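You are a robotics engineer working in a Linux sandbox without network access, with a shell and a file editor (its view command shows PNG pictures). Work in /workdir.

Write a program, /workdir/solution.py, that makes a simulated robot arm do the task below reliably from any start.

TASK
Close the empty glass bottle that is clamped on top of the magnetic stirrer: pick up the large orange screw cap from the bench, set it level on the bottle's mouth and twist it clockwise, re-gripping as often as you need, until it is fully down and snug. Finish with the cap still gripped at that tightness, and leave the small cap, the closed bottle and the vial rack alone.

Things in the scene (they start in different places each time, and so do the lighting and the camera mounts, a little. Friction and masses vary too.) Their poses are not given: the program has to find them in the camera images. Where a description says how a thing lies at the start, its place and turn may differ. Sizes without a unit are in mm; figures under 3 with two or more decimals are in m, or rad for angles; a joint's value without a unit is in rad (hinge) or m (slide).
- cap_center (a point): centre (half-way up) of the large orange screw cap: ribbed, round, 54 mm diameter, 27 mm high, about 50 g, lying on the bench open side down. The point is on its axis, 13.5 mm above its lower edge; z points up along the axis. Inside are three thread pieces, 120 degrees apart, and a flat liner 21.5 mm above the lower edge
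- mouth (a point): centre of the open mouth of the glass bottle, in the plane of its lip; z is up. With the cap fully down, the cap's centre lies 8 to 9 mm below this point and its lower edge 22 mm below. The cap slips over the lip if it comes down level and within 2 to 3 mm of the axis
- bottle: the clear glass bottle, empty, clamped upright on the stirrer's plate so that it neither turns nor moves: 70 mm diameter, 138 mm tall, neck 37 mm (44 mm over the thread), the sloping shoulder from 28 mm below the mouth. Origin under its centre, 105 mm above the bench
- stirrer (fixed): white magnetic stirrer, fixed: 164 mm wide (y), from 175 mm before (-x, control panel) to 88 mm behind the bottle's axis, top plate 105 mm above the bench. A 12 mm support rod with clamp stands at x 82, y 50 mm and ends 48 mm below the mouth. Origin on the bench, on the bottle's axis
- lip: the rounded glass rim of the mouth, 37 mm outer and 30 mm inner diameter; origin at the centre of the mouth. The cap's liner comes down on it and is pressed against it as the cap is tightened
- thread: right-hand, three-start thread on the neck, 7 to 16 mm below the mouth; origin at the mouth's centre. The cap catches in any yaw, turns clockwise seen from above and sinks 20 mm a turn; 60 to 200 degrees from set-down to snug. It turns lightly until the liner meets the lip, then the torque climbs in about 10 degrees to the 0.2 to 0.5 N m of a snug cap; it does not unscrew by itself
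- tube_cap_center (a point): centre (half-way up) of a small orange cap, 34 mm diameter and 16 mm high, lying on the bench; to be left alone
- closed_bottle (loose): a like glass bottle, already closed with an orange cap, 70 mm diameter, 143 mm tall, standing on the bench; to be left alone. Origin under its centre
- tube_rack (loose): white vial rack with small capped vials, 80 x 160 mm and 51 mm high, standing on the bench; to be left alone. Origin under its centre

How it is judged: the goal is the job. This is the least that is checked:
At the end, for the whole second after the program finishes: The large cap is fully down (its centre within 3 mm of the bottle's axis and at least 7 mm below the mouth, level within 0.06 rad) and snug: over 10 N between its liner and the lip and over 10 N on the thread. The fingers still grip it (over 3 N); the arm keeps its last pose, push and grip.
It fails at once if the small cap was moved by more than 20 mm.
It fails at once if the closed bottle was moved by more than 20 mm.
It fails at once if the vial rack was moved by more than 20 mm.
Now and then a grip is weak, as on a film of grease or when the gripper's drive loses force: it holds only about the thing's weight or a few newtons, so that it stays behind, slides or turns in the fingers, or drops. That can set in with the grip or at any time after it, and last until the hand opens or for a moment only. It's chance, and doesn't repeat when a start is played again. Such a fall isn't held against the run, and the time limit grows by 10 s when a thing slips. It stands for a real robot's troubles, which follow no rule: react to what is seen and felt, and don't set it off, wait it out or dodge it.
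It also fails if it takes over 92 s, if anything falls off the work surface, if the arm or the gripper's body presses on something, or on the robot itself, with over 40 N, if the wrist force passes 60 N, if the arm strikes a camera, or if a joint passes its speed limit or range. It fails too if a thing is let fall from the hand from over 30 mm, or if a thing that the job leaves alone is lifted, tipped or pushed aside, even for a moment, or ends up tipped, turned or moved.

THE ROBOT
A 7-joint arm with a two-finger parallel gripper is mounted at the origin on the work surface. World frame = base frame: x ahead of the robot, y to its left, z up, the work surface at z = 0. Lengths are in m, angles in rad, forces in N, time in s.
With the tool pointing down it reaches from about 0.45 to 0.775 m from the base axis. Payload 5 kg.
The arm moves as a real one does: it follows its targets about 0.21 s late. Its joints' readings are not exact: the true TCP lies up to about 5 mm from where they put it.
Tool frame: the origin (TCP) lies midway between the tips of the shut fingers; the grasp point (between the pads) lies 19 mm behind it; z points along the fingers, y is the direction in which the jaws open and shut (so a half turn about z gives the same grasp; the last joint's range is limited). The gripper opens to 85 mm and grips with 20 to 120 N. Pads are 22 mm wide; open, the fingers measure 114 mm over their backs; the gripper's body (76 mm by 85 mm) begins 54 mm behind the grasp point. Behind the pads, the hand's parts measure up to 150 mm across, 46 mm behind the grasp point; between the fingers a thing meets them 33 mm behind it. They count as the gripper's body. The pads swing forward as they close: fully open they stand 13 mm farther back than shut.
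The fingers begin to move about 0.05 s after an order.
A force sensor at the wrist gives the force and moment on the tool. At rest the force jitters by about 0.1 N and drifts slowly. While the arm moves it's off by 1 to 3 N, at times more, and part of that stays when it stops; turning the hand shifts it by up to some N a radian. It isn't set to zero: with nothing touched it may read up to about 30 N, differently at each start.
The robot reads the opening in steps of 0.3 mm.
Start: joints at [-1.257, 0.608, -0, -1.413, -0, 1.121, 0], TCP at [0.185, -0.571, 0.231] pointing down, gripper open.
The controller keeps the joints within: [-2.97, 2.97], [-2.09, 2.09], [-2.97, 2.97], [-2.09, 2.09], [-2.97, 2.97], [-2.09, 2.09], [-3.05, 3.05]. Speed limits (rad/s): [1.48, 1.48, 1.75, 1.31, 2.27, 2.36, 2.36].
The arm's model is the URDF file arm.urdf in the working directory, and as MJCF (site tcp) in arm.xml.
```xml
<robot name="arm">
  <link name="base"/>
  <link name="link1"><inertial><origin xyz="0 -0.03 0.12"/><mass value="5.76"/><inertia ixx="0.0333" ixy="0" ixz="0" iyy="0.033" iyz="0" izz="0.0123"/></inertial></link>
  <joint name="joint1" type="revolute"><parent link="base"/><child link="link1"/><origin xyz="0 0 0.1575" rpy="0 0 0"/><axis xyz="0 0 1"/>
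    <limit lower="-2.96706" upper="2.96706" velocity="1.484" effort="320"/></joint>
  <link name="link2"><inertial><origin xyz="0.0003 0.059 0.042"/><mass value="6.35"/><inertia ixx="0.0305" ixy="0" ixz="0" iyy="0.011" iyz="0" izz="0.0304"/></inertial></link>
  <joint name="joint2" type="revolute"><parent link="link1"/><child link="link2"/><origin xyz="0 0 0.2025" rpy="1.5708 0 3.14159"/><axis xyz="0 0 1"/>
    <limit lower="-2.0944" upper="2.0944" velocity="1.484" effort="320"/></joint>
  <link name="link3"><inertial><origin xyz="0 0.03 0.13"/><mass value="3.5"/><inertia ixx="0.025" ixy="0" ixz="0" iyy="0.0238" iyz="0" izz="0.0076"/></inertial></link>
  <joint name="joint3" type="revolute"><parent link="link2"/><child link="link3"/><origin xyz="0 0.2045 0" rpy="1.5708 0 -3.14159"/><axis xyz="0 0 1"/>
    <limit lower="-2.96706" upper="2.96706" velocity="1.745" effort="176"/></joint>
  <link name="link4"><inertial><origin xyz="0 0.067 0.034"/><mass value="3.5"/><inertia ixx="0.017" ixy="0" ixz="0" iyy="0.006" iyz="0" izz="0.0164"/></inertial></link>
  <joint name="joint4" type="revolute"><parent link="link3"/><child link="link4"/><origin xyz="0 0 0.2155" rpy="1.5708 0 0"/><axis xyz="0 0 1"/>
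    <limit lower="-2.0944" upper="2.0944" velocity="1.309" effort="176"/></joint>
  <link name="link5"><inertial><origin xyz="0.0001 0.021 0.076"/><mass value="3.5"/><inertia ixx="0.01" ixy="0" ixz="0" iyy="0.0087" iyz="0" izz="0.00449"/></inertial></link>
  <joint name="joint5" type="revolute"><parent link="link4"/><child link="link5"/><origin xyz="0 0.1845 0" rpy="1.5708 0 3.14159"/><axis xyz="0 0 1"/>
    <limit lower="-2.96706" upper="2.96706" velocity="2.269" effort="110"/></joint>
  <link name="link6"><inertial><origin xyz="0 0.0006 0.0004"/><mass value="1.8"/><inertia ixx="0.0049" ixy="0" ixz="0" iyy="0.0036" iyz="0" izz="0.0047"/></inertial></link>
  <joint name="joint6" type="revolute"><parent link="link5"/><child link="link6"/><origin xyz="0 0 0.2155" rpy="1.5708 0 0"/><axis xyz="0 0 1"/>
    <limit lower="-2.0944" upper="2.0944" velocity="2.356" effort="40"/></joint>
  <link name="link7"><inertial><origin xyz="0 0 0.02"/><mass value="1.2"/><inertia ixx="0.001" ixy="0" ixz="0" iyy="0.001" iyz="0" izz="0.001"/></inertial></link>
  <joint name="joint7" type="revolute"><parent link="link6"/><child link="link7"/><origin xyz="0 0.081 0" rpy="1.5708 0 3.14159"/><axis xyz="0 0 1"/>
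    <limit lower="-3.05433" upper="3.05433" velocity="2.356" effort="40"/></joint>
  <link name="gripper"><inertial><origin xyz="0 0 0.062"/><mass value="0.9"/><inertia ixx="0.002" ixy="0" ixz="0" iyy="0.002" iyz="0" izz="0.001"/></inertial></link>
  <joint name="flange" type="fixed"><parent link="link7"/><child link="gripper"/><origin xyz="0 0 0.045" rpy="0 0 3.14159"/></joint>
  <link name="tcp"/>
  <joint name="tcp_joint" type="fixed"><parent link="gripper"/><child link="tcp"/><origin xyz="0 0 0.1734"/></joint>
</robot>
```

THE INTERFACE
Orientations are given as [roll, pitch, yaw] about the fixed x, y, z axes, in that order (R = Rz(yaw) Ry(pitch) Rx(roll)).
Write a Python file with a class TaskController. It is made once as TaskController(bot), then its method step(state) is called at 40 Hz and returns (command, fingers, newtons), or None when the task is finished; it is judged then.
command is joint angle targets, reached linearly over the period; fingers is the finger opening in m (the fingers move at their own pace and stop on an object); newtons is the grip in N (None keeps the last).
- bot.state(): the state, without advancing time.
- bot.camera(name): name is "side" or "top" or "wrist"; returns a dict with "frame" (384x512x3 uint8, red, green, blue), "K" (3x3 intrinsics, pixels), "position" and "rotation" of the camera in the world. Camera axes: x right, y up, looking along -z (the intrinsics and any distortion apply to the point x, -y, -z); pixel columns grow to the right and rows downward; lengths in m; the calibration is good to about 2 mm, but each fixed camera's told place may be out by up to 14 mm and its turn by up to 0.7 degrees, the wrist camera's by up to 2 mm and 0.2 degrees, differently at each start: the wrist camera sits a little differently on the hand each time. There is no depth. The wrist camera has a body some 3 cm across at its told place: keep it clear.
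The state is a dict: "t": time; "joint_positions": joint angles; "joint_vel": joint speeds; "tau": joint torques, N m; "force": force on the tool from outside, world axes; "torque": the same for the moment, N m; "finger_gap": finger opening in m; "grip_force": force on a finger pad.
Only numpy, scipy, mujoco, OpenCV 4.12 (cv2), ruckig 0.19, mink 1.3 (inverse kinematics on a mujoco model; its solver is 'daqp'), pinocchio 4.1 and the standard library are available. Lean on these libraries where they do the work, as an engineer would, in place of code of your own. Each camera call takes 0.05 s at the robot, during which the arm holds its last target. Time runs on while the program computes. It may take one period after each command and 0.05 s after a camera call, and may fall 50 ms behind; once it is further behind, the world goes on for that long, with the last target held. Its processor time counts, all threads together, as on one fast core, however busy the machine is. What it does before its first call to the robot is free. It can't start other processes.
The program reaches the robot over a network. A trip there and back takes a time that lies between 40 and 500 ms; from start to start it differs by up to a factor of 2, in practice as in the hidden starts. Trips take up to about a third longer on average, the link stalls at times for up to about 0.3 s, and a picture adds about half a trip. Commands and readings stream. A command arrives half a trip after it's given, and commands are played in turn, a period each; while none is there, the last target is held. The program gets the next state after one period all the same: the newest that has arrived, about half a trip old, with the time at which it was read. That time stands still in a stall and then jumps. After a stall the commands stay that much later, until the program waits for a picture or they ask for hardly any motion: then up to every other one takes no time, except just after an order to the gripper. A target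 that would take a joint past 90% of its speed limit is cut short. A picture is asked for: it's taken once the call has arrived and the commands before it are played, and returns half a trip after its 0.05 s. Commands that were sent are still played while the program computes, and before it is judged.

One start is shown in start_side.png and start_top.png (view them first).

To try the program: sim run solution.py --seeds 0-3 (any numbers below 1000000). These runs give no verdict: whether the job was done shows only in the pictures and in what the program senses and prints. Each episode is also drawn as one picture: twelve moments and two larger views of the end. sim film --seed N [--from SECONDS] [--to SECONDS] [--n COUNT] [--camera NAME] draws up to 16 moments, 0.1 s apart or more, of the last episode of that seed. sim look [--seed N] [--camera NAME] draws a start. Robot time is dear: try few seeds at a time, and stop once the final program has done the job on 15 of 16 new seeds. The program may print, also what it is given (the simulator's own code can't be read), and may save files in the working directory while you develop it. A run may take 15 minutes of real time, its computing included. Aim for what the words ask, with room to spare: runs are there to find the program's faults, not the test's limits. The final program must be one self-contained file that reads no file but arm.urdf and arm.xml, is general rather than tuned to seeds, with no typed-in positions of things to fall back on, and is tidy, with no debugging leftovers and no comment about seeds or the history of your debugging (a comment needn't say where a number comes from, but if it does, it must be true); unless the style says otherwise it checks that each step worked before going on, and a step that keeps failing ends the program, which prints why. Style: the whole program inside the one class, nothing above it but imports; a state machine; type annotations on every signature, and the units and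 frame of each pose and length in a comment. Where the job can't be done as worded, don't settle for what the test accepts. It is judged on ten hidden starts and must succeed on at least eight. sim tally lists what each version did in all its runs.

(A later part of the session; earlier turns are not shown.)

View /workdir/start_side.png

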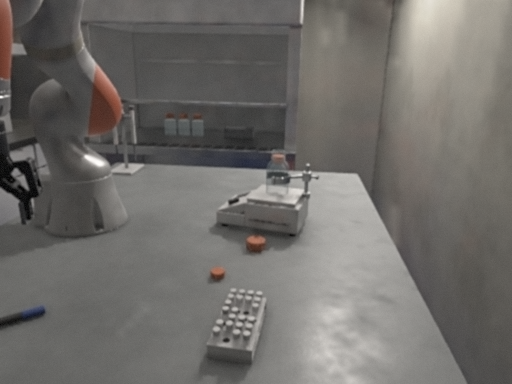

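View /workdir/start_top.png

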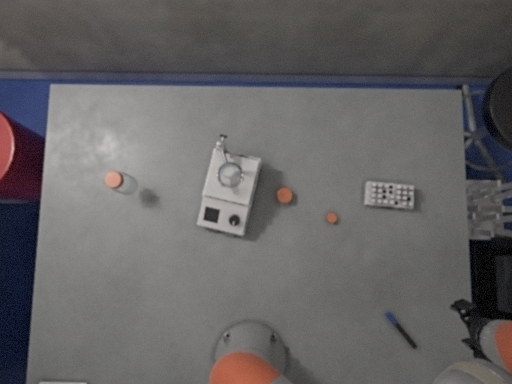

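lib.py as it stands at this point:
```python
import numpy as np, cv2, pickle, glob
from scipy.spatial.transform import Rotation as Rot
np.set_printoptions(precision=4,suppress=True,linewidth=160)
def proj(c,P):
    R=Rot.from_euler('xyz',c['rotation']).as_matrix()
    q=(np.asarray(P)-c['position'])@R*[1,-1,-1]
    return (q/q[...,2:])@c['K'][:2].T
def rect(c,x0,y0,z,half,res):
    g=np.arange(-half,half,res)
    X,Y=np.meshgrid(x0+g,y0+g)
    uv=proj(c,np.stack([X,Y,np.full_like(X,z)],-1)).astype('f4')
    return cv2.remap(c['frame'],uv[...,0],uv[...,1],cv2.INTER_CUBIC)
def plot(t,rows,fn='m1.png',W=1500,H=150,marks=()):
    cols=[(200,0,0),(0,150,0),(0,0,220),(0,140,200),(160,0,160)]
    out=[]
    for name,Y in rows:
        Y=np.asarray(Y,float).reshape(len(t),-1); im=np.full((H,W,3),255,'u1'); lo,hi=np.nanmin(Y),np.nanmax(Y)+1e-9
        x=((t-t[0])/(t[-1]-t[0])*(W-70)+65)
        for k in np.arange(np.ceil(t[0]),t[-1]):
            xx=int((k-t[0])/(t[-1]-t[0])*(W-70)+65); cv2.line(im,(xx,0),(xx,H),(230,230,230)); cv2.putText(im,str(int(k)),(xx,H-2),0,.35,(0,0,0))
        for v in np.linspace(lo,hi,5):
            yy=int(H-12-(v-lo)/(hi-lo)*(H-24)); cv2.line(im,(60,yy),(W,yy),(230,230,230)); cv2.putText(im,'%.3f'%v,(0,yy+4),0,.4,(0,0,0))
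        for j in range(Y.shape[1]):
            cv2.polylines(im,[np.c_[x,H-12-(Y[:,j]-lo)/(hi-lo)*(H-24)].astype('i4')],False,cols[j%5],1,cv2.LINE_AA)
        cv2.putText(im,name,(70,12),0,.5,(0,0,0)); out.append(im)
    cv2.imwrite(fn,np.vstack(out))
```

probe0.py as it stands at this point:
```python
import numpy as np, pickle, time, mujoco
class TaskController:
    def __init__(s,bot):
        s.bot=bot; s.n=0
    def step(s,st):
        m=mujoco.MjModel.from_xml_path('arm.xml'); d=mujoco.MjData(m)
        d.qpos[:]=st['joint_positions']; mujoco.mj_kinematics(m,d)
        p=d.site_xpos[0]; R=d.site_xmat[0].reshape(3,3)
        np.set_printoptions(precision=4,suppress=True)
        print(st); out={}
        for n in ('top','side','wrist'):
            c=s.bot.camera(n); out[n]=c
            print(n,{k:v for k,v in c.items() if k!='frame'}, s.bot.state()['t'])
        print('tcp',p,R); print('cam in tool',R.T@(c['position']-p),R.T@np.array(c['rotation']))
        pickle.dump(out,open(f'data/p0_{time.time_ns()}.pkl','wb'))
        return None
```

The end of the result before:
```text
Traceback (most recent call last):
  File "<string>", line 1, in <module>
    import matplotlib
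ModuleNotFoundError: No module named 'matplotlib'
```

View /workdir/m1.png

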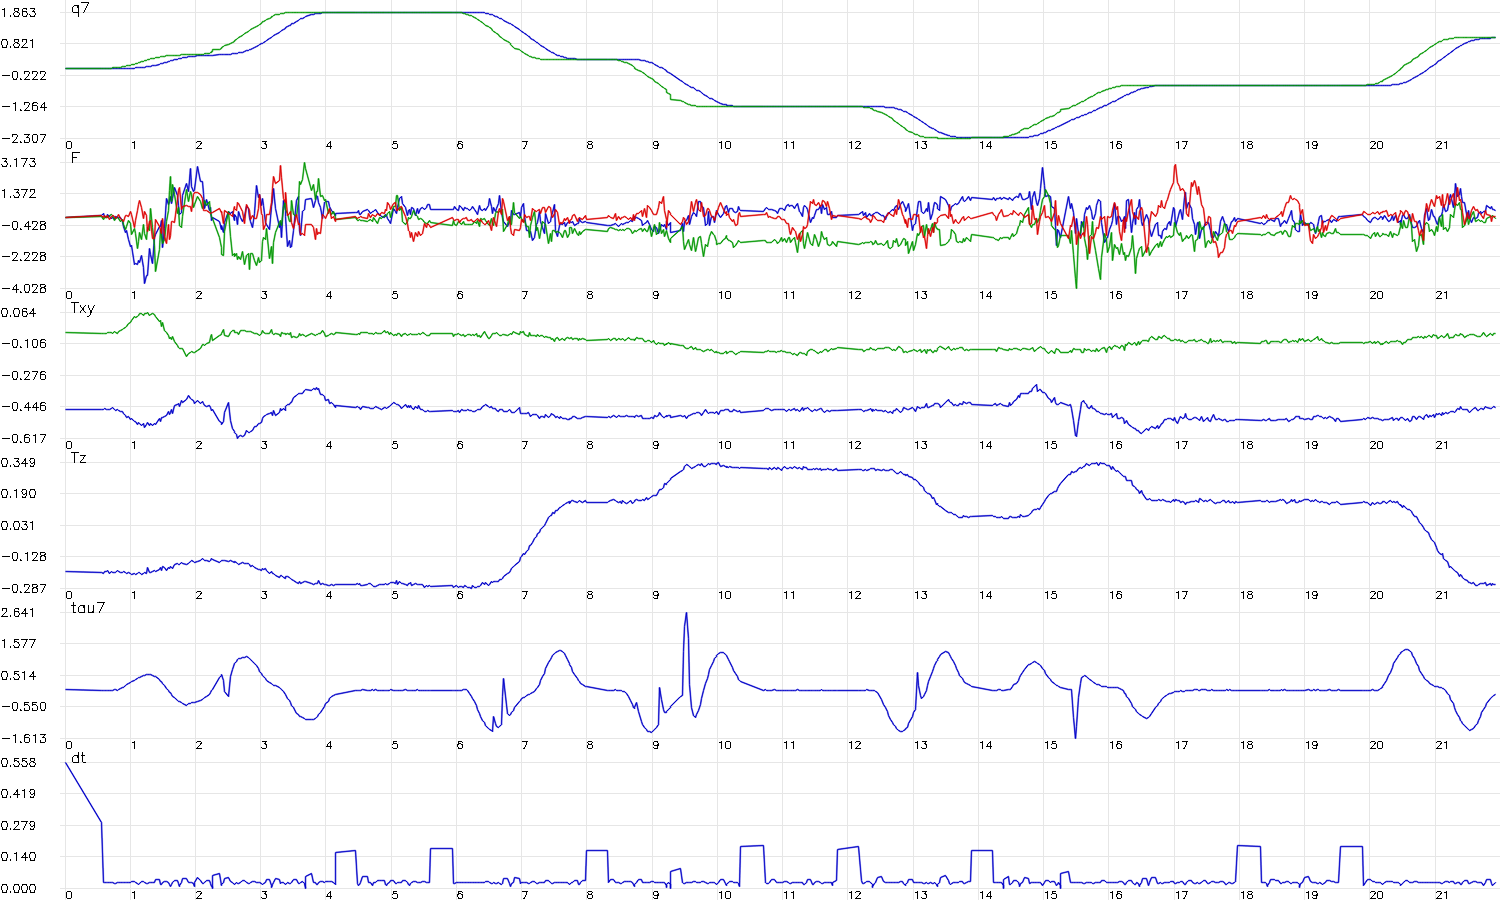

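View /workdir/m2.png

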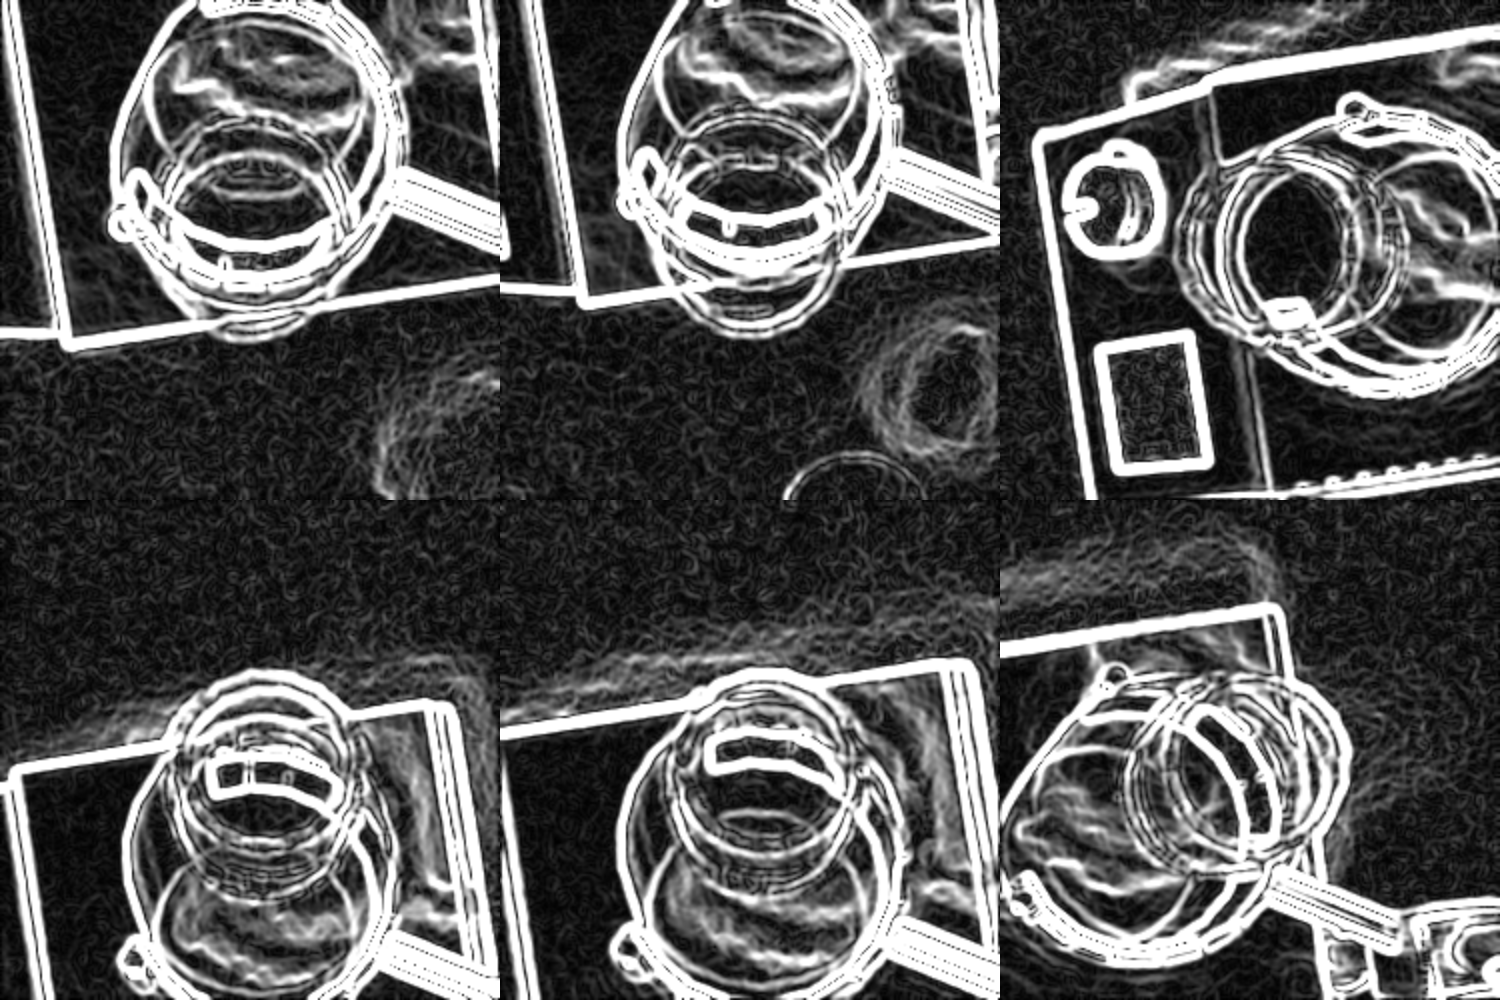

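```bash
cd /workdir; cat > t1.py <<'E'
from lib import *
import time
f=sorted(glob.glob('data/p1*'))[0]
P,L=pickle.load(open(f,'rb'))
res=.0004; n=60; m=56
def score(c,x,y,mode):
    im=rect(c,x,y,.243,(n+m)*res-1e-9,res).astype('f4').mean(2)
    im=cv2.GaussianBlur(im,(0,0),1.2)
    S=np.zeros((2*n,2*n),'f4')
    gx=cv2.Sobel(im,-1,1,0)/8;gy=cv2.Sobel(im,-1,0,1)/8; nr=np.sqrt(gx**2+gy**2+1.0); 
    for a in np.arange(64)*2*np.pi/64:
        g=lambda r,I=im:cv2.getRectSubPix(I,(2*n,2*n),(n+m-.5+r/res*np.cos(a),n+m-.5+r/res*np.sin(a)))
        if mode==0:
            i,b,o=g(.0138),g(.01675),g(.0197)
            S+=np.tanh(np.maximum(np.maximum(np.minimum(b-i,b-o),np.minimum(i-b,o-b)),0)/5)
        else:
            d=(gx*np.cos(a)+gy*np.sin(a))/nr; d=d**4
            S+=(g(.015,d)+g(.0185,d))/2
    return S/64
o=[]
for mode in (0,1):
  r=[]
  for c in P[1:7]:
    t=time.time();S=score(c,.5818,.1755,mode); _,v,_,l=cv2.minMaxLoc(S); print(mode,c['pose'][2:],v,(np.array(l)-n)*res*1e3,time.time()-t)
    r.append(cv2.resize(S/v*255,None,fx=2,fy=2))
  o.append(np.hstack(r))
cv2.imwrite('m1.png',np.vstack(o).astype('u1'))
E
python t1.py
```

View /workdir/m1.png

```text
0 [ 0.32 -1.57] 0.5353452563285828 [ 0.  -7.2] 0.010278701782226562
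0 [ 0.28 -1.57] 0.6111215949058533 [ 0.  -1.2] 0.007858037948608398
0 [0.28 0.  ] 0.5846633911132812 [10.8 -0.4] 0.007438182830810547
0 [0.28 1.57] 0.9010903835296631 [2.8 3.2] 0.007350921630859375
0 [0.32 1.57] 0.7010712027549744 [2.8 3.2] 0.007361888885498047
0 [0.28 2.6 ] 0.8229406476020813 [0.4 2.8] 0.007494211196899414
Traceback (most recent call last):
  File "/workdir/t1.py", line 24, in <module>
    t=time.time();S=score(c,.5818,.1755,mode); _,v,_,l=cv2.minMaxLoc(S); print(mode,c['pose'][2:],v,(np.array(l)-n)*res*1e3,time.time()-t)
                    ~~~~~^^^^^^^^^^^^^^^^^^^^
  File "/workdir/t1.py", line 18, in score
    S+=(g(.015,d)+g(.0185,d))/2
        ~^^^^^^^^
  File "/workdir/t1.py", line 12, in <lambda>
    g=lambda r,I=im:cv2.getRectSubPix(I,(2*n,2*n),(n+m-.5+r/res*np.cos(a),n+m-.5+r/res*np.sin(a)))
                    ~~~~~~~~~~~~~~~~~^^^^^^^^^^^^^^^^^^^^^^^^^^^^^^^^^^^^^^^^^^^^^^^^^^^^^^^^^^^^^
cv2.error: OpenCV(4.12.0) /io/opencv/modules/imgproc/src/samplers.cpp:420: error: (-210:Unsupported format or combination of formats) Unsupported combination of input and output formats in function 'getRectSubPix'
```

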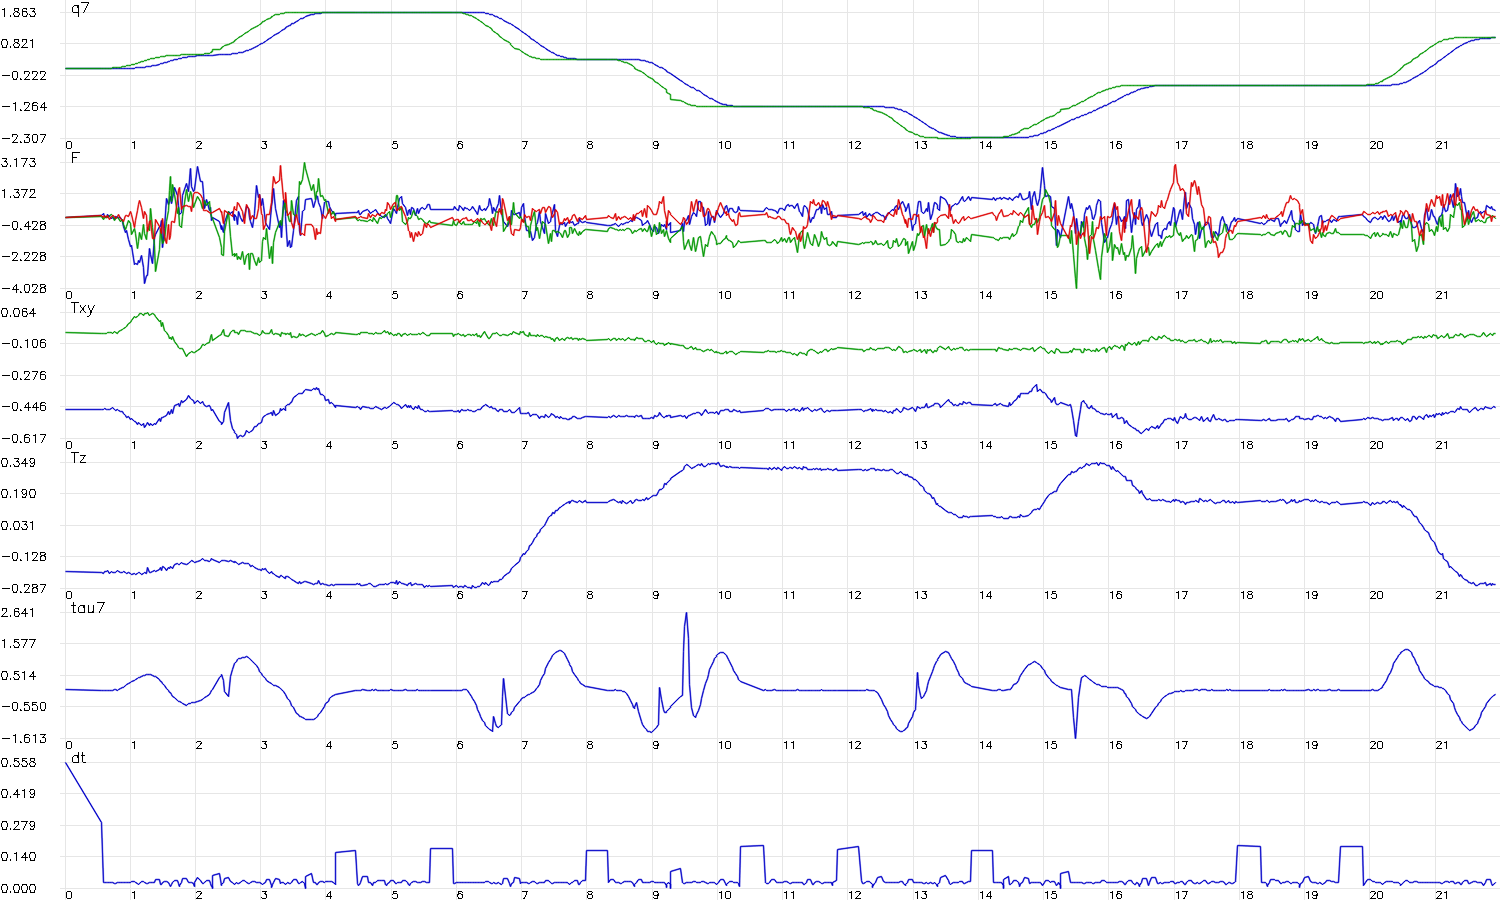

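```bash
cd /workdir; sed -i "s/d=d\*\*4/d=(d**4).astype('f4')/" t1.py; python t1.py
```

View /workdir/m1.png

```text
0 [ 0.32 -1.57] 0.5353452563285828 [ 0.  -7.2] 0.008927583694458008
0 [ 0.28 -1.57] 0.6111215949058533 [ 0.  -1.2] 0.00767970085144043
0 [0.28 0.  ] 0.5846633911132812 [10.8 -0.4] 0.0073699951171875
0 [0.28 1.57] 0.9010903835296631 [2.8 3.2] 0.007437944412231445
0 [0.32 1.57] 0.7010712027549744 [2.8 3.2] 0.007028818130493164
0 [0.28 2.6 ] 0.8229406476020813 [0.4 2.8] 0.0073359012603759766
1 [ 0.32 -1.57] 0.6133911609649658 [ -1.6 -10. ] 0.20305538177490234
1 [ 0.28 -1.57] 0.5560189485549927 [ -0.8 -10.8] 0.2024998664855957
1 [0.28 0.  ] 0.5532203316688538 [ 8.  -0.4] 0.20305418968200684
1 [0.28 1.57] 0.6352847218513489 [2.4 2.8] 0.21297359466552734
1 [0.32 1.57] 0.6085056662559509 [2.4 2.4] 0.20741748809814453
1 [0.28 2.6 ] 0.5814342498779297 [1.2 2.8] 0.20431303977966309
```

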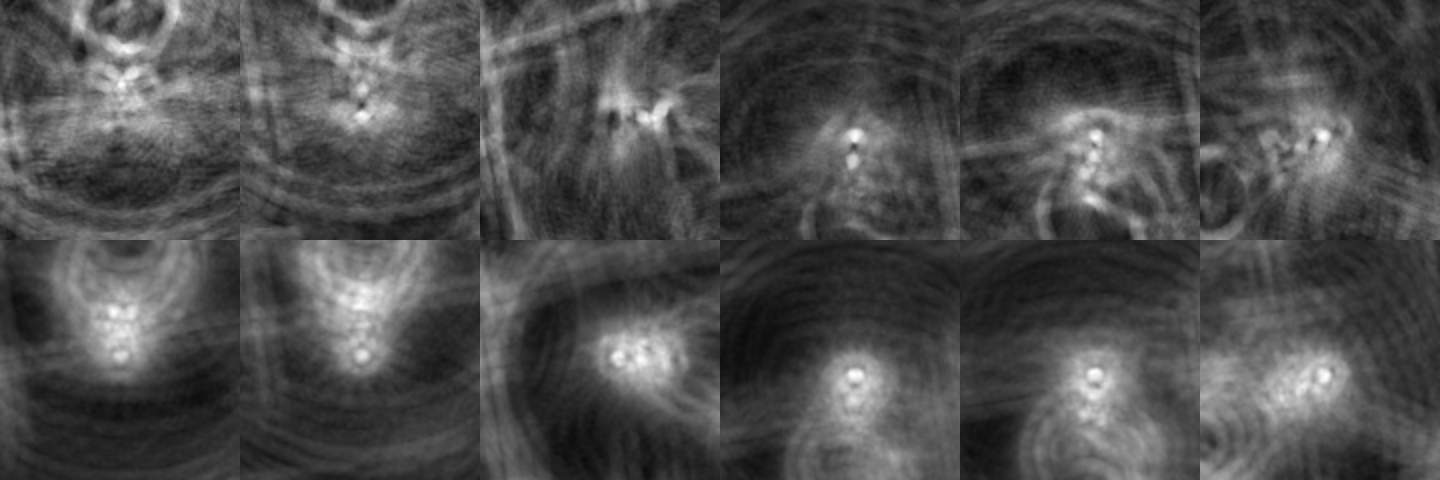

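```bash
cd /workdir; cat > solution.py <<'E'
from collections import deque
from collections.abc import Callable, Generator
from typing import Any

import cv2
import mink
import mujoco
import numpy as np
import ruckig
from scipy.optimize import least_squares
from scipy.spatial.transform import Rotation


class TaskController:
    """Screws the large cap onto the clamped bottle.

    A state machine: each state is a generator that yields once per control period and
    returns the name of the next state.

    Units are m, rad, s, N and N m. Places are in the world frame, as the joint readings
    give it. The tool always points down, so a pose is [x, y, z, yaw] of the TCP, yaw being
    the heading of the tool's x axis (the camera's side). The hand frame is the world frame
    turned by yaw and centred on the TCP.
    """

    State = Generator[None, None, str]
    Picture = dict[str, Any]

    PERIOD = 0.025              # s
    MAX_VISITS = 5              # entries into one state before the program gives up

    # Sizes of the things (m); the heights named _Z are above the bench (world z).
    CAP_RADIUS = 0.027
    CAP_HEIGHT = 0.027
    LINER_DEPTH = 0.0215        # above the cap's lower edge
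    LIP_RADII = (0.015, 0.0185)
    MOUTH_Z = 0.243
    SEATED_Z = MOUTH_Z - LINER_DEPTH    # the cap's lower edge when the liner meets the lip
    LEAD = 0.020 / (2 * np.pi)  # m of sinking per rad

    # The hand (m; the heights are of the TCP, world z).
    OPEN = 0.085
    APPROACH_GAP = 0.072
    TRAVEL_Z = 0.29
    HOVER_Z = 0.065
    GRASP_Z = 0.003
    GRIP = 40.0                 # N
    WRIST_START = -2.2          # rad, joint 7 when a screwing stroke starts
    WRIST_LIMIT = 2.9           # rad, joint 7

    SNUG = (0.33, 0.48)         # N m, the accepted tightening torque

    def __init__(self, bot: Any) -> None:
        self.bot = bot
        model = mujoco.MjModel.from_xml_path("arm.xml")
        self.arm = mink.Configuration(model)
        self.sensed_arm = mink.Configuration(model)
        self.tcp_task = mink.FrameTask("tcp", "site", position_cost=1.0, orientation_cost=1.0)
        self.elbow_task = mink.PostureTask(model, cost=[0, 0, 0.1, 0, 0, 0, 0])
        self.elbow_task.set_target(np.zeros(7))

        self.reading: dict[str, Any] = bot.state()
        self.arm.update(self.reading["joint_positions"])
        self.pose = self.sensed_pose()          # commanded pose, world
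        self.gap = self.OPEN                    # commanded finger opening, m
        self.history: deque[np.ndarray] = deque(maxlen=800)     # [yaw, raw wrench]
        self.bias = np.zeros((3, 6))            # wrench offset per [1, cos yaw, sin yaw]

        self.mouth = np.zeros(2)                # the bottle's axis, world xy, m
        self.stirrer_yaw = 0.0                  # rad, world
        self.cap = np.zeros(2)                  # the cap's axis on the bench, world xy, m
        self.camera_error = np.zeros(2)         # seen minus true place, hand xy, m
        self.grasp = np.zeros(3)                # centre of the cap's lower edge, hand frame, m
        self.grasp_seen = np.zeros(3)           # the same as the camera saw it, hand frame, m
        self.overview: dict[str, Any] = {}
        self.misses = 0

        self.states: dict[str, Callable[[], TaskController.State]] = {
            "survey": self.survey, "find_mouth": self.find_mouth, "find_cap": self.find_cap,
            "pick": self.pick, "carry": self.carry, "set_down": self.set_down,
            "screw": self.screw}
        self.visits = dict.fromkeys(self.states, 0)
        self.state = "survey"
        self.running = self.survey()

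    def step(self, state: dict[str, Any]) -> tuple[np.ndarray, float, float] | None:
        self.reading = state
        self.history.append(np.r_[self.sensed_pose()[3], state["force"], state["torque"]])
        while True:
            try:
                next(self.running)
                return self.joint_targets(), self.gap, self.GRIP
            except StopIteration as end:
                self.state = end.value
            if self.state not in self.states:
                return None
            self.visits[self.state] += 1
            if self.visits[self.state] > self.MAX_VISITS:
                self.fail(f"'{self.state}' was tried {self.MAX_VISITS} times without success")
                return None
            self.running = self.states[self.state]()

    def report(self, text: str) -> None:
        print(f"{self.reading['t']:5.1f} s {self.state}: {text}")

    def fail(self, why: str) -> str:
        self.report(f"FAILED, {why}")
        return "failed"

    # ------------------------------------------------------------------ states

    def survey(self) -> State:
        self.overview = self.bot.camera("top")
        score, self.mouth, self.stirrer_yaw = self.locate_stirrer(self.overview)
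        self.report(f"{score} {self.mouth} {self.stirrer_yaw}")
        yield
        return "find_mouth" if score > 0.45 else "survey"

    def find_mouth(self) -> State:
        bearing = np.arctan2(self.mouth[1], self.mouth[0])
        yaws = np.clip(self.stirrer_yaw + np.array([-1.57, 1.57, 2.7]),
                       bearing - 2.7, bearing + 2.7)
        yield from self.move(np.r_[self.pose[:2], self.TRAVEL_Z, self.pose[3]], settle=False)
        picture = yield from self.view_mouth(yaws[0])
        scores, grid = self.lip_scores(picture, self.mouth, 0.04)
        self.mouth = self.mouth + grid[np.unravel_index(scores.argmax(), scores.shape)]
        self.history.clear()
        pictures = []
        for yaw in yaws:
            pictures.append((yield from self.view_mouth(yaw)))
        self.learn_bias()
        score, mouth, self.camera_error = self.locate_mouth(pictures, yaws, self.mouth)
        self.report(f"{score} {mouth} {mouth - self.mouth} {self.camera_error}")
        self.mouth = mouth
        return "find_cap"

    def find_cap(self) -> State:
        blobs = self.orange_blobs(self.overview, np.array([0.45, 0.0]), 0.7, 0.002)
        blobs = [b for b in blobs if 0.42 < np.hypot(*b[0]) < 0.8]
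        self.report(f"{blobs}")
        for place, _ in sorted(blobs, key=lambda b: abs(b[1] - 0.025)):
            yield from self.move(np.r_[self.pose[:2], self.TRAVEL_Z, self.pose[3]], settle=False)
            yaw = self.grasp_yaw(place, [b for b in blobs if b[0] is not place])
            yield from self.move(np.r_[place, self.TRAVEL_Z, yaw])
            picture = self.bot.camera("wrist")
            near = self.orange_blobs(picture, place, 0.08, 0.001)
            self.report(f"{near}")
            near = [b for b in near if abs(b[1] - self.CAP_RADIUS) < 0.004]
            if near:
                self.cap = near[0][0]
                return "pick"
        return self.fail("no cap")

    def pick(self) -> State:
        yaw = self.pose[3]
        self.gap = self.APPROACH_GAP
        self.tare()
        yield from self.move(np.r_[self.cap, self.HOVER_Z, yaw])
        seen, misfit = self.locate_cap(self.bot.camera("wrist"), np.r_[self.cap, 0.0])
        self.report(f"{seen} {misfit}")
        self.cap = seen[:2] - self.turn(yaw) @ self.camera_error
        yield from self.move(np.r_[self.cap, self.HOVER_Z - 0.015, yaw], settle=False)
        yield from self.move(np.r_[self.cap, self.GRASP_Z, yaw], speed=0.05)
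        self.bot.camera("wrist")
        yield from self.set_fingers(0.0)
        seen, misfit = self.locate_cap(self.bot.camera("wrist"), np.r_[self.cap, 0.0])
        self.grasp_seen = self.to_hand(seen)
        self.grasp = self.grasp_seen - np.r_[self.camera_error, 0.0]
        self.report(f"{seen} {misfit} {self.grasp} {self.reading['finger_gap']} {self.reading['grip_force']}")
        return "carry"

    def carry(self) -> State:
        yield from self.move(self.pose + [0, 0, 0.02, 0])
        self.bot.camera("wrist")
        yield from self.move(np.r_[self.pose[:2], self.MOUTH_Z + 0.025, self.pose[3]], settle=False)
        yaw = np.arctan2(self.mouth[1], self.mouth[0]) - self.WRIST_START
        yield from self.move(self.pose_for_cap(np.r_[self.mouth, self.MOUTH_Z + 0.02], yaw), settle=False)
        yield from self.move(self.pose_for_cap(np.r_[self.mouth, self.MOUTH_Z + 0.004], yaw))
        self.bot.camera("wrist")
        return "set_down"

    def set_down(self) -> State:
        yield from self.wait(0.25)
        self.tare()
        cap = self.cap_place(self.pose)
        while self.wrench()[2] < 4.0 and cap[2] > self.SEATED_Z - 0.003:
            cap[2] -= 0.003 * self.PERIOD
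            cap[:2] += self.yield_sideways()
            self.pose = self.pose_for_cap(cap, self.pose[3])
            yield
        yield from self.wait(1.0)
        self.report(f"{cap} {self.wrench()}")
        self.bot.camera("wrist")
        return "screw" if cap[2] < self.MOUTH_Z - 0.008 else "failed"

    def screw(self) -> State:
        cap, yaw = self.cap_place(self.pose), self.pose[3]
        while self.reading["joint_positions"][6] < self.WRIST_LIMIT - 0.1:
            wrench = self.wrench()
            if wrench[5] > 0.33 or np.linalg.norm(wrench[:3]) > 35:
                break
            turn = (0.15 if wrench[5] < 0.15 else 0.05) * self.PERIOD
            yaw -= turn
            cap[2] += -self.LEAD * turn + 4e-5 * (wrench[2] - 3.0) * self.PERIOD
            cap[:2] += self.yield_sideways()
            self.pose = self.pose_for_cap(cap, yaw)
            yield
        yield from self.wait(1.5)
        self.report(f"{cap} {self.wrench()}")
        self.bot.camera("wrist")
        return "done"

    # ------------------------------------------------------------------ motion

    def joint_targets(self) -> np.ndarray:
        rotation = mink.SO3.from_rpy_radians(np.pi, 0.0, self.pose[3])
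        self.tcp_task.set_target(mink.SE3.from_rotation_and_translation(rotation, self.pose[:3]))
        for _ in range(2):
            change = mink.solve_ik(self.arm, [self.tcp_task, self.elbow_task], 1.0, "daqp",
                                   damping=1e-8, limits=[])
            self.arm.integrate_inplace(change, 1.0)
        return self.arm.q

    def move(self, goal: np.ndarray, speed: float = 0.3, settle: bool = True) -> Generator[None, None, None]:
        def polar(pose: np.ndarray) -> list[float]:
            bearing = np.arctan2(pose[1], pose[0])
            return [np.hypot(pose[0], pose[1]), bearing, pose[2], bearing - pose[3]]

        request = ruckig.InputParameter(4)
        request.current_position, request.target_position = polar(self.pose), polar(goal)
        request.max_velocity = [0.2, 0.9, speed, 1.8]
        request.max_acceleration = [1.0, 1.8, 1.0, 5.0]
        request.max_jerk = [6.0, 10.0, 6.0, 30.0]
        request.synchronization = ruckig.Synchronization.Phase
        path = ruckig.Trajectory(4)
        ruckig.Ruckig(4).calculate(request, path)
        for t in np.arange(self.PERIOD, path.duration + self.PERIOD, self.PERIOD):
            reach, bearing, z, wrist = path.at_time(min(t, path.duration))[0]
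            self.pose = np.array([reach * np.cos(bearing), reach * np.sin(bearing), z, bearing - wrist])
            yield
        if settle:
            yield from self.settle()

    def settle(self) -> Generator[None, None, None]:
        for _ in range(60):
            error = np.abs(self.sensed_pose() - self.pose)
            if error[:3].max() < 0.0005 and error[3] < 0.004:
                return
            yield

    def wait(self, seconds: float) -> Generator[None, None, None]:
        for _ in range(round(seconds / self.PERIOD)):
            yield

    def set_fingers(self, gap: float) -> Generator[None, None, None]:
        self.gap = gap
        yield from self.wait(1.2)

    def view_mouth(self, yaw: float) -> Generator[None, None, Picture]:
        yield from self.move(np.r_[self.mouth + self.turn(yaw) @ [0.033, 0.0], self.MOUTH_Z + 0.022, yaw])
        return self.bot.camera("wrist")

    def yield_sideways(self) -> np.ndarray:
        force = self.wrench()[:2]
        size = np.linalg.norm(force) + 1e-9
        return force / size * max(size - 1.5, 0.0) * 1e-4 * self.PERIOD

    # ------------------------------------------------------------------ frames and forces

    @staticmethod
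    def turn(yaw: float) -> np.ndarray:
        return np.array([[np.cos(yaw), -np.sin(yaw)], [np.sin(yaw), np.cos(yaw)]])

    def sensed_pose(self) -> np.ndarray:
        joints = self.reading["joint_positions"]
        self.sensed_arm.update(joints)
        tcp = self.sensed_arm.get_transform_frame_to_world("tcp", "site")
        return np.r_[tcp.translation(), joints[0] - joints[6]]

    def to_hand(self, place: np.ndarray) -> np.ndarray:
        offset = place - self.pose[:3]
        return np.r_[self.turn(-self.pose[3]) @ offset[:2], offset[2]]

    def cap_place(self, pose: np.ndarray) -> np.ndarray:
        return pose[:3] + np.r_[self.turn(pose[3]) @ self.grasp[:2], self.grasp[2]]

    def pose_for_cap(self, place: np.ndarray, yaw: float) -> np.ndarray:
        return np.r_[place[:2] - self.turn(yaw) @ self.grasp[:2], place[2] - self.grasp[2], yaw]

    def recent(self, count: int) -> tuple[np.ndarray, np.ndarray]:
        rows = np.array([self.history[-i] for i in range(1, min(count, len(self.history)) + 1)])
        return np.c_[np.ones(len(rows)), np.cos(rows[:, 0]), np.sin(rows[:, 0])], rows[:, 1:]

    def learn_bias(self) -> None:
        self.bias = np.linalg.lstsq(*self.recent(len(self.history)), rcond=None)[0]

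    def wrench(self, count: int = 3) -> np.ndarray:
        terms, raw = self.recent(count)
        return (raw - terms @ self.bias).mean(axis=0)

    def tare(self) -> None:
        self.bias[0] += self.wrench(8)

    # ------------------------------------------------------------------ vision

    @staticmethod
    def camera_axes(picture: Picture) -> np.ndarray:
        return Rotation.from_euler("xyz", picture["rotation"]).as_matrix() * [1, -1, -1]

    def plan_view(self, picture: Picture, centre: np.ndarray, z: float, half: float, cell: float) -> tuple[np.ndarray, np.ndarray]:
        count = round(half / cell)
        corner = np.r_[centre - count * cell, z] - picture["position"]
        plane = np.c_[[cell, 0, 0], [0, cell, 0], corner]
        homography = picture["K"] @ self.camera_axes(picture).T @ plane
        image = cv2.warpPerspective(picture["frame"].astype(np.float32), homography, (2 * count + 1,) * 2,
                                    flags=cv2.INTER_LINEAR | cv2.WARP_INVERSE_MAP, borderMode=cv2.BORDER_REPLICATE)
        return image, centre - count * cell

    @staticmethod
    def grid(count: int, cell: float) -> np.ndarray:
        steps = np.arange(-count, count + 1) * cell
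        return np.stack(np.meshgrid(steps, steps), axis=-1)

    def best_match(self, image: np.ndarray, corner: np.ndarray, cell: float, half: float,
                   draw: Callable[[np.ndarray, np.ndarray], np.ndarray], yaws: np.ndarray) -> tuple[float, np.ndarray, float]:
        count = round(half / cell)
        grid = self.grid(count, cell)
        matches = []
        for yaw in yaws:
            local = grid @ self.turn(yaw)
            pattern = draw(local[..., 0], local[..., 1]).astype(np.float32)
            _, score, _, spot = cv2.minMaxLoc(cv2.matchTemplate(image, pattern, cv2.TM_CCOEFF_NORMED))
            matches.append((score, corner + (np.array(spot) + count) * cell, yaw))
        return max(matches, key=lambda match: match[0])

    def locate_stirrer(self, picture: Picture) -> tuple[float, np.ndarray, float]:
        def draw(x: np.ndarray, y: np.ndarray) -> np.ndarray:
            display = (abs(x + 0.128) < 0.021) & (abs(y - 0.038) < 0.021)
            knob = np.hypot(x + 0.128, y + 0.039) < 0.018
            body = (x > -0.172) & (x < 0.085) & (abs(y) < 0.079)
            return np.select([display | knob, np.hypot(x, y) < 0.04, body], [0.15, 0.75, 1.0], 0.55)

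        image, corner = self.plan_view(picture, np.array([0.55, 0.0]), 0.095, 0.6, 0.004)
        return self.best_match(image.mean(axis=2), corner, 0.004, 0.21, draw, np.arange(-np.pi, np.pi, 0.1))

    def locate_rack(self, picture: Picture, near: np.ndarray) -> tuple[float, np.ndarray, float]:
        image, corner = self.plan_view(picture, near, 0.04, 0.33, 0.003)
        grey = np.log(image.mean(axis=2) + 10)
        detail = np.minimum(abs(grey - cv2.GaussianBlur(grey, (0, 0), 2)), 0.12)
        return self.best_match(cv2.GaussianBlur(detail, (0, 0), 1.5), corner, 0.003, 0.11,
                               lambda x, y: (abs(x) < 0.04) & (abs(y) < 0.08), np.arange(0, np.pi, 0.1))

    def grasp_yaw(self, cap: np.ndarray, others: list[tuple[np.ndarray, float]]) -> float:
        def box_gap(points: np.ndarray, centre: np.ndarray, yaw: float, half: tuple[float, float]) -> float:
            excess = abs((points - centre) @ self.turn(yaw)) - half
            return (np.linalg.norm(np.maximum(excess, 0), axis=1) + np.minimum(excess.max(axis=1), 0)).min()

        score, rack, rack_yaw = self.locate_rack(self.overview, cap)
        self.report(f"rack {score} {rack} {rack_yaw}")
        stirrer = self.mouth + self.turn(self.stirrer_yaw) @ [-0.0435, 0.0]
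        fingers = np.array([(x, y) for x in (-0.015, 0.015) for y in (-0.062, -0.045, 0.045, 0.062)])
        body = np.array([(x, y * side) for x, y in ((-0.02, 0.075), (0.02, 0.075), (-0.04, 0.043), (0.04, 0.043)) for side in (-1, 1)])
        camera = np.array([[0.085, 0.0]])

        def merit(yaw: float) -> float:
            low, high, lens = (cap + points @ self.turn(yaw).T for points in (fingers, body, camera))
            gaps = [box_gap(high, stirrer, self.stirrer_yaw, (0.1315, 0.082)),
                    box_gap(lens, stirrer, self.stirrer_yaw, (0.1315, 0.082)) - 0.01]
            gaps += [np.linalg.norm(low - place, axis=1).min() - radius for place, radius in others]
            if score > 0.5:
                gaps.append(box_gap(low, rack, rack_yaw, (0.04, 0.08)))
            return min(*gaps, 0.04) - 0.001 * abs(yaw - self.pose[3])

        yaw = max(np.arctan2(cap[1], cap[0]) + np.arange(-2.7, 2.7, 0.1), key=merit)
        self.report(f"yaw {yaw} {merit(yaw)}")
        return yaw

    @staticmethod
    def orangeness(image: np.ndarray) -> np.ndarray:
        red, green = image[..., 0].astype(np.float32), image[..., 1].astype(np.float32)
        return (red - green) / (red + green + 20)

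    def orange_blobs(self, picture: Picture, centre: np.ndarray, half: float, cell: float) -> list[tuple[np.ndarray, float]]:
        image, corner = self.plan_view(picture, centre, self.CAP_HEIGHT, half, cell)
        count, labels, stats, _ = cv2.connectedComponentsWithStats((self.orangeness(image) > 0.07).astype(np.uint8))
        blobs = []
        for label in range(1, count):
            left, top, width, height, area = stats[label]
            if not 0.012 < np.sqrt(area / np.pi) * cell < 0.045:
                continue
            window = np.s_[top:top + height, left:left + width]
            chroma = (image[window][..., 0] - image[window][..., 1]) * (labels[window] == label)
            rows, columns = np.nonzero(chroma > 0.5 * np.percentile(chroma, 80))
            place = corner + np.array([left + columns.mean(), top + rows.mean()]) * cell
            blobs.append((place, float(np.sqrt(len(rows) / np.pi) * cell)))
        return blobs

    def locate_cap(self, picture: Picture, guess: np.ndarray) -> tuple[np.ndarray, float]:
        axes, eye = self.camera_axes(picture), picture["position"]
        mask = (cv2.GaussianBlur(self.orangeness(picture["frame"]), (0, 0), 1) > 0.14).astype(np.uint8)
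        contours, _ = cv2.findContours(mask, cv2.RETR_EXTERNAL, cv2.CHAIN_APPROX_NONE)
        pixel = picture["K"] @ axes.T @ (guess + [0, 0, self.CAP_HEIGHT / 2] - eye)
        contour = max(contours, key=lambda c: cv2.pointPolygonTest(c, tuple(pixel[:2] / pixel[2]), True))[:, 0]
        rays = np.c_[contour, np.ones(len(contour))] @ np.linalg.inv(picture["K"]).T @ axes.T
        slopes = rays[:, :2] / rays[:, 2:]

        def misses(place: np.ndarray) -> np.ndarray:
            start = eye[:2] + slopes * (guess[2] - eye[2]) - place
            rise = np.clip(-(start * slopes).sum(axis=1) / (slopes ** 2).sum(axis=1), 0, self.CAP_HEIGHT)
            return np.linalg.norm(start + slopes * rise[:, None], axis=1) - self.CAP_RADIUS

        fit = least_squares(misses, guess[:2], loss="cauchy", f_scale=0.0005, x_scale=0.001)
        return np.r_[fit.x, guess[2]], float(np.median(abs(fit.fun)))

    def lip_scores(self, picture: Picture, centre: np.ndarray, half: float) -> tuple[np.ndarray, np.ndarray]:
        cell = 0.0004
        count = round(half / cell)
        inner, outer = self.LIP_RADII
        image, _ = self.plan_view(picture, centre, self.MOUTH_Z, half + outer + 0.003, cell)
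        grey = cv2.GaussianBlur(image.mean(axis=2), (0, 0), 1.2)
        away = np.arctan2(*(centre - picture["position"][:2])[::-1])
        angles = away + np.linspace(-1.75, 1.75, 48)
        scores = np.zeros((2 * count + 1,) * 2, np.float32)
        for angle in angles:
            direction = np.array([np.cos(angle), np.sin(angle)]) / cell
            inside, band, outside = (cv2.getRectSubPix(grey, scores.shape, tuple(len(grey) // 2 + radius * direction))
                                     for radius in (inner - 0.0012, (inner + outer) / 2, outer + 0.0012))
            scores += np.tanh(np.maximum(abs(band - (inside + outside) / 2) - abs(inside - outside) / 2, 0) / 8)
        return scores / len(angles), self.grid(count, cell)

    def locate_mouth(self, pictures: list[Picture], yaws: np.ndarray, centre: np.ndarray) -> tuple[float, np.ndarray, np.ndarray]:
        maps = [self.lip_scores(picture, centre, 0.022)[0] for picture in pictures]
        cell, count = 0.0004, 37
        best = (0.0, centre, np.zeros(2))
        for error in self.grid(15, cell).reshape(-1, 2):
            total = sum(cv2.getRectSubPix(scores, (2 * count + 1,) * 2, tuple(len(scores) // 2 + self.turn(yaw) @ error / cell))
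                        for scores, yaw in zip(maps, yaws))
            _, score, _, spot = cv2.minMaxLoc(total)
            if score / len(maps) > best[0]:
                best = (score / len(maps), centre + (np.array(spot) - count) * cell, error)
        return best
E
cat > mkdev.py <<'E'
src=open('solution.py').read().replace('class TaskController:','class Base:').replace('TaskController.','Base.')
src+='''
import pickle,time
np.set_printoptions(precision=4,suppress=True,linewidth=160)
class Tap:
    def __init__(s,bot): s.bot=bot; s.pics=[]; s.owner=None
    def state(s): return s.bot.state()
    def camera(s,n):
        c=s.bot.camera(n); o=s.owner
        s.pics.append(dict(c,name=n,tag=o.state,pose=o.pose.copy(),t=o.reading['t'],mouth=o.mouth.copy(),err=o.camera_error.copy(),grasp=o.grasp.copy())); return c
class TaskController(Base):
    def __init__(s,bot):
        s.tap=Tap(bot); s.tap.owner=s; s.log=[]; s.fn=f'data/r_{time.time_ns()}.pkl'; super().__init__(s.tap)
    def dump(s):
        pickle.dump((s.tap.pics,s.log),open(s.fn,'wb'))
    def step(s,st):
        try: r=super().step(st)
        except Exception: s.dump(); raise
        w=s.wrench(1) if s.history else np.zeros(6)
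        s.log.append(dict(st,state=s.state,pose=s.pose.copy(),sensed=s.sensed_pose(),w=w,cap=s.cap_place(s.pose),gap=s.gap))
        if r is None: s.dump(); print(s.fn)
        elif np.linalg.norm(w[:3])>42 and len(s.log)%4==0: s.dump()
        return r
'''
open('dev.py','w').write(src)
E
python mkdev.py; cat > t2.py <<'E'
from lib import *
from solution import TaskController as T
class B:
    def state(s): return dict(t=0,joint_positions=np.array([-1.257,0.608,0,-1.413,0,1.121,0]))
t=T(B())
if __name__=='__main__':
  P,L=pickle.load(open(sorted(glob.glob('data/p1*'))[0],'rb'))
  import time
  for c in [P[0]]+[pickle.load(open(f,'rb'))['top'] for f in glob.glob('data/p0*')]:
    t0=time.process_time();_,t.mouth,t.stirrer_yaw=r=t.locate_stirrer(c);print(r,time.process_time()-t0)
    t.overview=c; b=t.orange_blobs(c,np.array([.45,0]),.7,.002);print(b)
    b=sorted(b,key=lambda b:abs(b[1]-.025));t.grasp_yaw(b[0][0],b[1:]);print(time.process_time()-t0)
  for c in P[7:]: print(t.locate_cap(c,np.array([.528,-.33,0])))
  t0=time.process_time();print(t.locate_mouth([P[2],P[4],P[6]],[-1.57,1.57,2.6],np.array([.5818,.1755])),time.process_time()-t0)
E
python t2.py
```

```text
(0.7275039553642273, array([0.582, 0.172]), np.float64(-0.14159265358979045)) 0.10754416100000008
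[(array([ 0.5279, -0.3299]), 0.02805106127486678), (array([ 0.5776, -0.1664]), 0.01881384047546846), (array([0.6486, 0.45  ]), 0.030445334430207832)]
  0.0 s survey: rack 0.8224269151687622 [ 0.5099 -0.4859] 0.0
  0.0 s survey: yaw -1.2584880018726108 0.03999851199812739
0.156915519
(0.7760840654373169, array([0.546, 0.212]), np.float64(0.35840734641021)) 0.1046996
[(array([ 0.5818, -0.3049]), 0.02861281229213077), (array([ 0.4761, -0.2331]), 0.01973857392743862), (array([0.5429, 0.4791]), 0.030798757455905528)]
  0.0 s survey: rack 0.7986520528793335 [ 0.5248 -0.4789] 0.1
  0.0 s survey: yaw -1.2827020598569998 0.039974297940143004
0.13978799200000003
(0.721488893032074, array([0.554, 0.108]), np.float64(-0.24159265358979054)) 0.10511376000000006
[(array([ 0.5277, -0.2259]), 0.01967396303746374), (array([ 0.6028, -0.0926]), 0.02814169498849121), (array([0.5684, 0.5021]), 0.03100477150818964)]
  0.0 s survey: rack 0.6115496754646301 [0.4138 0.1264] 2.9000000000000004
  0.0 s survey: yaw -1.2524132343965586 0.03999541323439656
0.14230652600000004
(array([ 0.5388, -0.3337,  0.    ]), 0.0008956166473725567)
(array([ 0.5389, -0.3337,  0.    ]), 0.0011430396788242331)
(array([ 0.5336, -0.3328,  0.    ]), 0.000774408006247021)
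(0.7682965596516927, array([0.5834, 0.1763]), array([ 0.0016, -0.0016])) 0.05137546000000004
```

```bash
cd /workdir; python - <<'E'
s=open('solution.py').read()
s=s.replace("""        def misses(place: np.ndarray) -> np.ndarray:
            start = eye[:2] + slopes * (guess[2] - eye[2]) - place
""","""        def misses(circle: np.ndarray) -> np.ndarray:
            start = eye[:2] + slopes * (guess[2] - eye[2]) - circle[:2]
""").replace("axis=1) - self.CAP_RADIUS\n","axis=1) - circle[2]\n").replace("least_squares(misses, guess[:2],","least_squares(misses, np.r_[guess[:2], self.CAP_RADIUS],").replace("return np.r_[fit.x, guess[2]], float(np.median(abs(fit.fun)))","return np.r_[fit.x[:2], guess[2]], (fit.x[2], float(np.median(abs(fit.fun))))")
open('solution.py','w').write(s)
E
python t2.py | tail -4; python mkdev.py; sim run dev.py --seeds 5
```

```text
(array([ 0.537 , -0.3342,  0.    ]), (np.float64(0.02545193142509106), 0.0004614933224546501))
(array([ 0.5371, -0.3344,  0.    ]), (np.float64(0.025391307917912106), 0.0004065056722855724))
(array([ 0.5339, -0.3352,  0.    ]), (np.float64(0.025204641614548624), 0.0004223146614203144))
(0.7682965596516927, array([0.5834, 0.1763]), array([ 0.0016, -0.0016])) 0.04303969699999999
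seed 5: ran (52.43 s, 0.06 s of it while the program computed)
  peaks (forces smoothed over 0.04 s; joint_speed as a share of its limit): {'wrist_N': 24.99, 'joint_speed': 0.76}
  printed:
      0.0 s survey: 0.7275039553642273 [0.582 0.172] -0.14159265358979045
     10.3 s find_mouth: 0.8871471087137858 [0.5832 0.1764] [0.0012 0.002 ] [ 0.002  -0.0008]
     10.3 s find_cap: [(array([ 0.5279, -0.3299]), 0.02805106127486678), (array([ 0.5776, -0.1664]), 0.01881384047546846), (array([0.6486, 0.45  ]), 0.030445334430207832)]
     11.2 s find_cap: rack 0.8224269151687622 [ 0.5099 -0.4859] 0.0
     11.2 s find_cap: yaw 1.8415119981273924 0.039283104651717186
     13.4 s find_cap: [(array([ 0.5358, -0.328 ]), 0.02697510703993861)]
     15.6 s pick: [ 0.5359 -0.3307  0.    ] (np.float64(0.025471627732336806), 0.000253641194771375)
     19.4 s pick: [ 0.5365 -0.3307  0.    ] (np.float64(0.025360774296213105), 0.00035808607748965583) [-0.0003 -0.0006 -0.003 ] 0.05332 40.44751754030585
     34.7 s set_down: [0.5832 0.1764 0.2223] [-4.234  -1.4263 25.1336 -0.296   0.8462 -0.0556]
     50.7 s screw: [0.5832 0.1764 0.2206] [ 3.0156  1.2212  6.5244  0.4688 -0.6844  0.3869]
    data/r_1799219450149409282.pkl
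seed 5 drawn, picture: /workdir/pics/film_5_5.png
1 run
```

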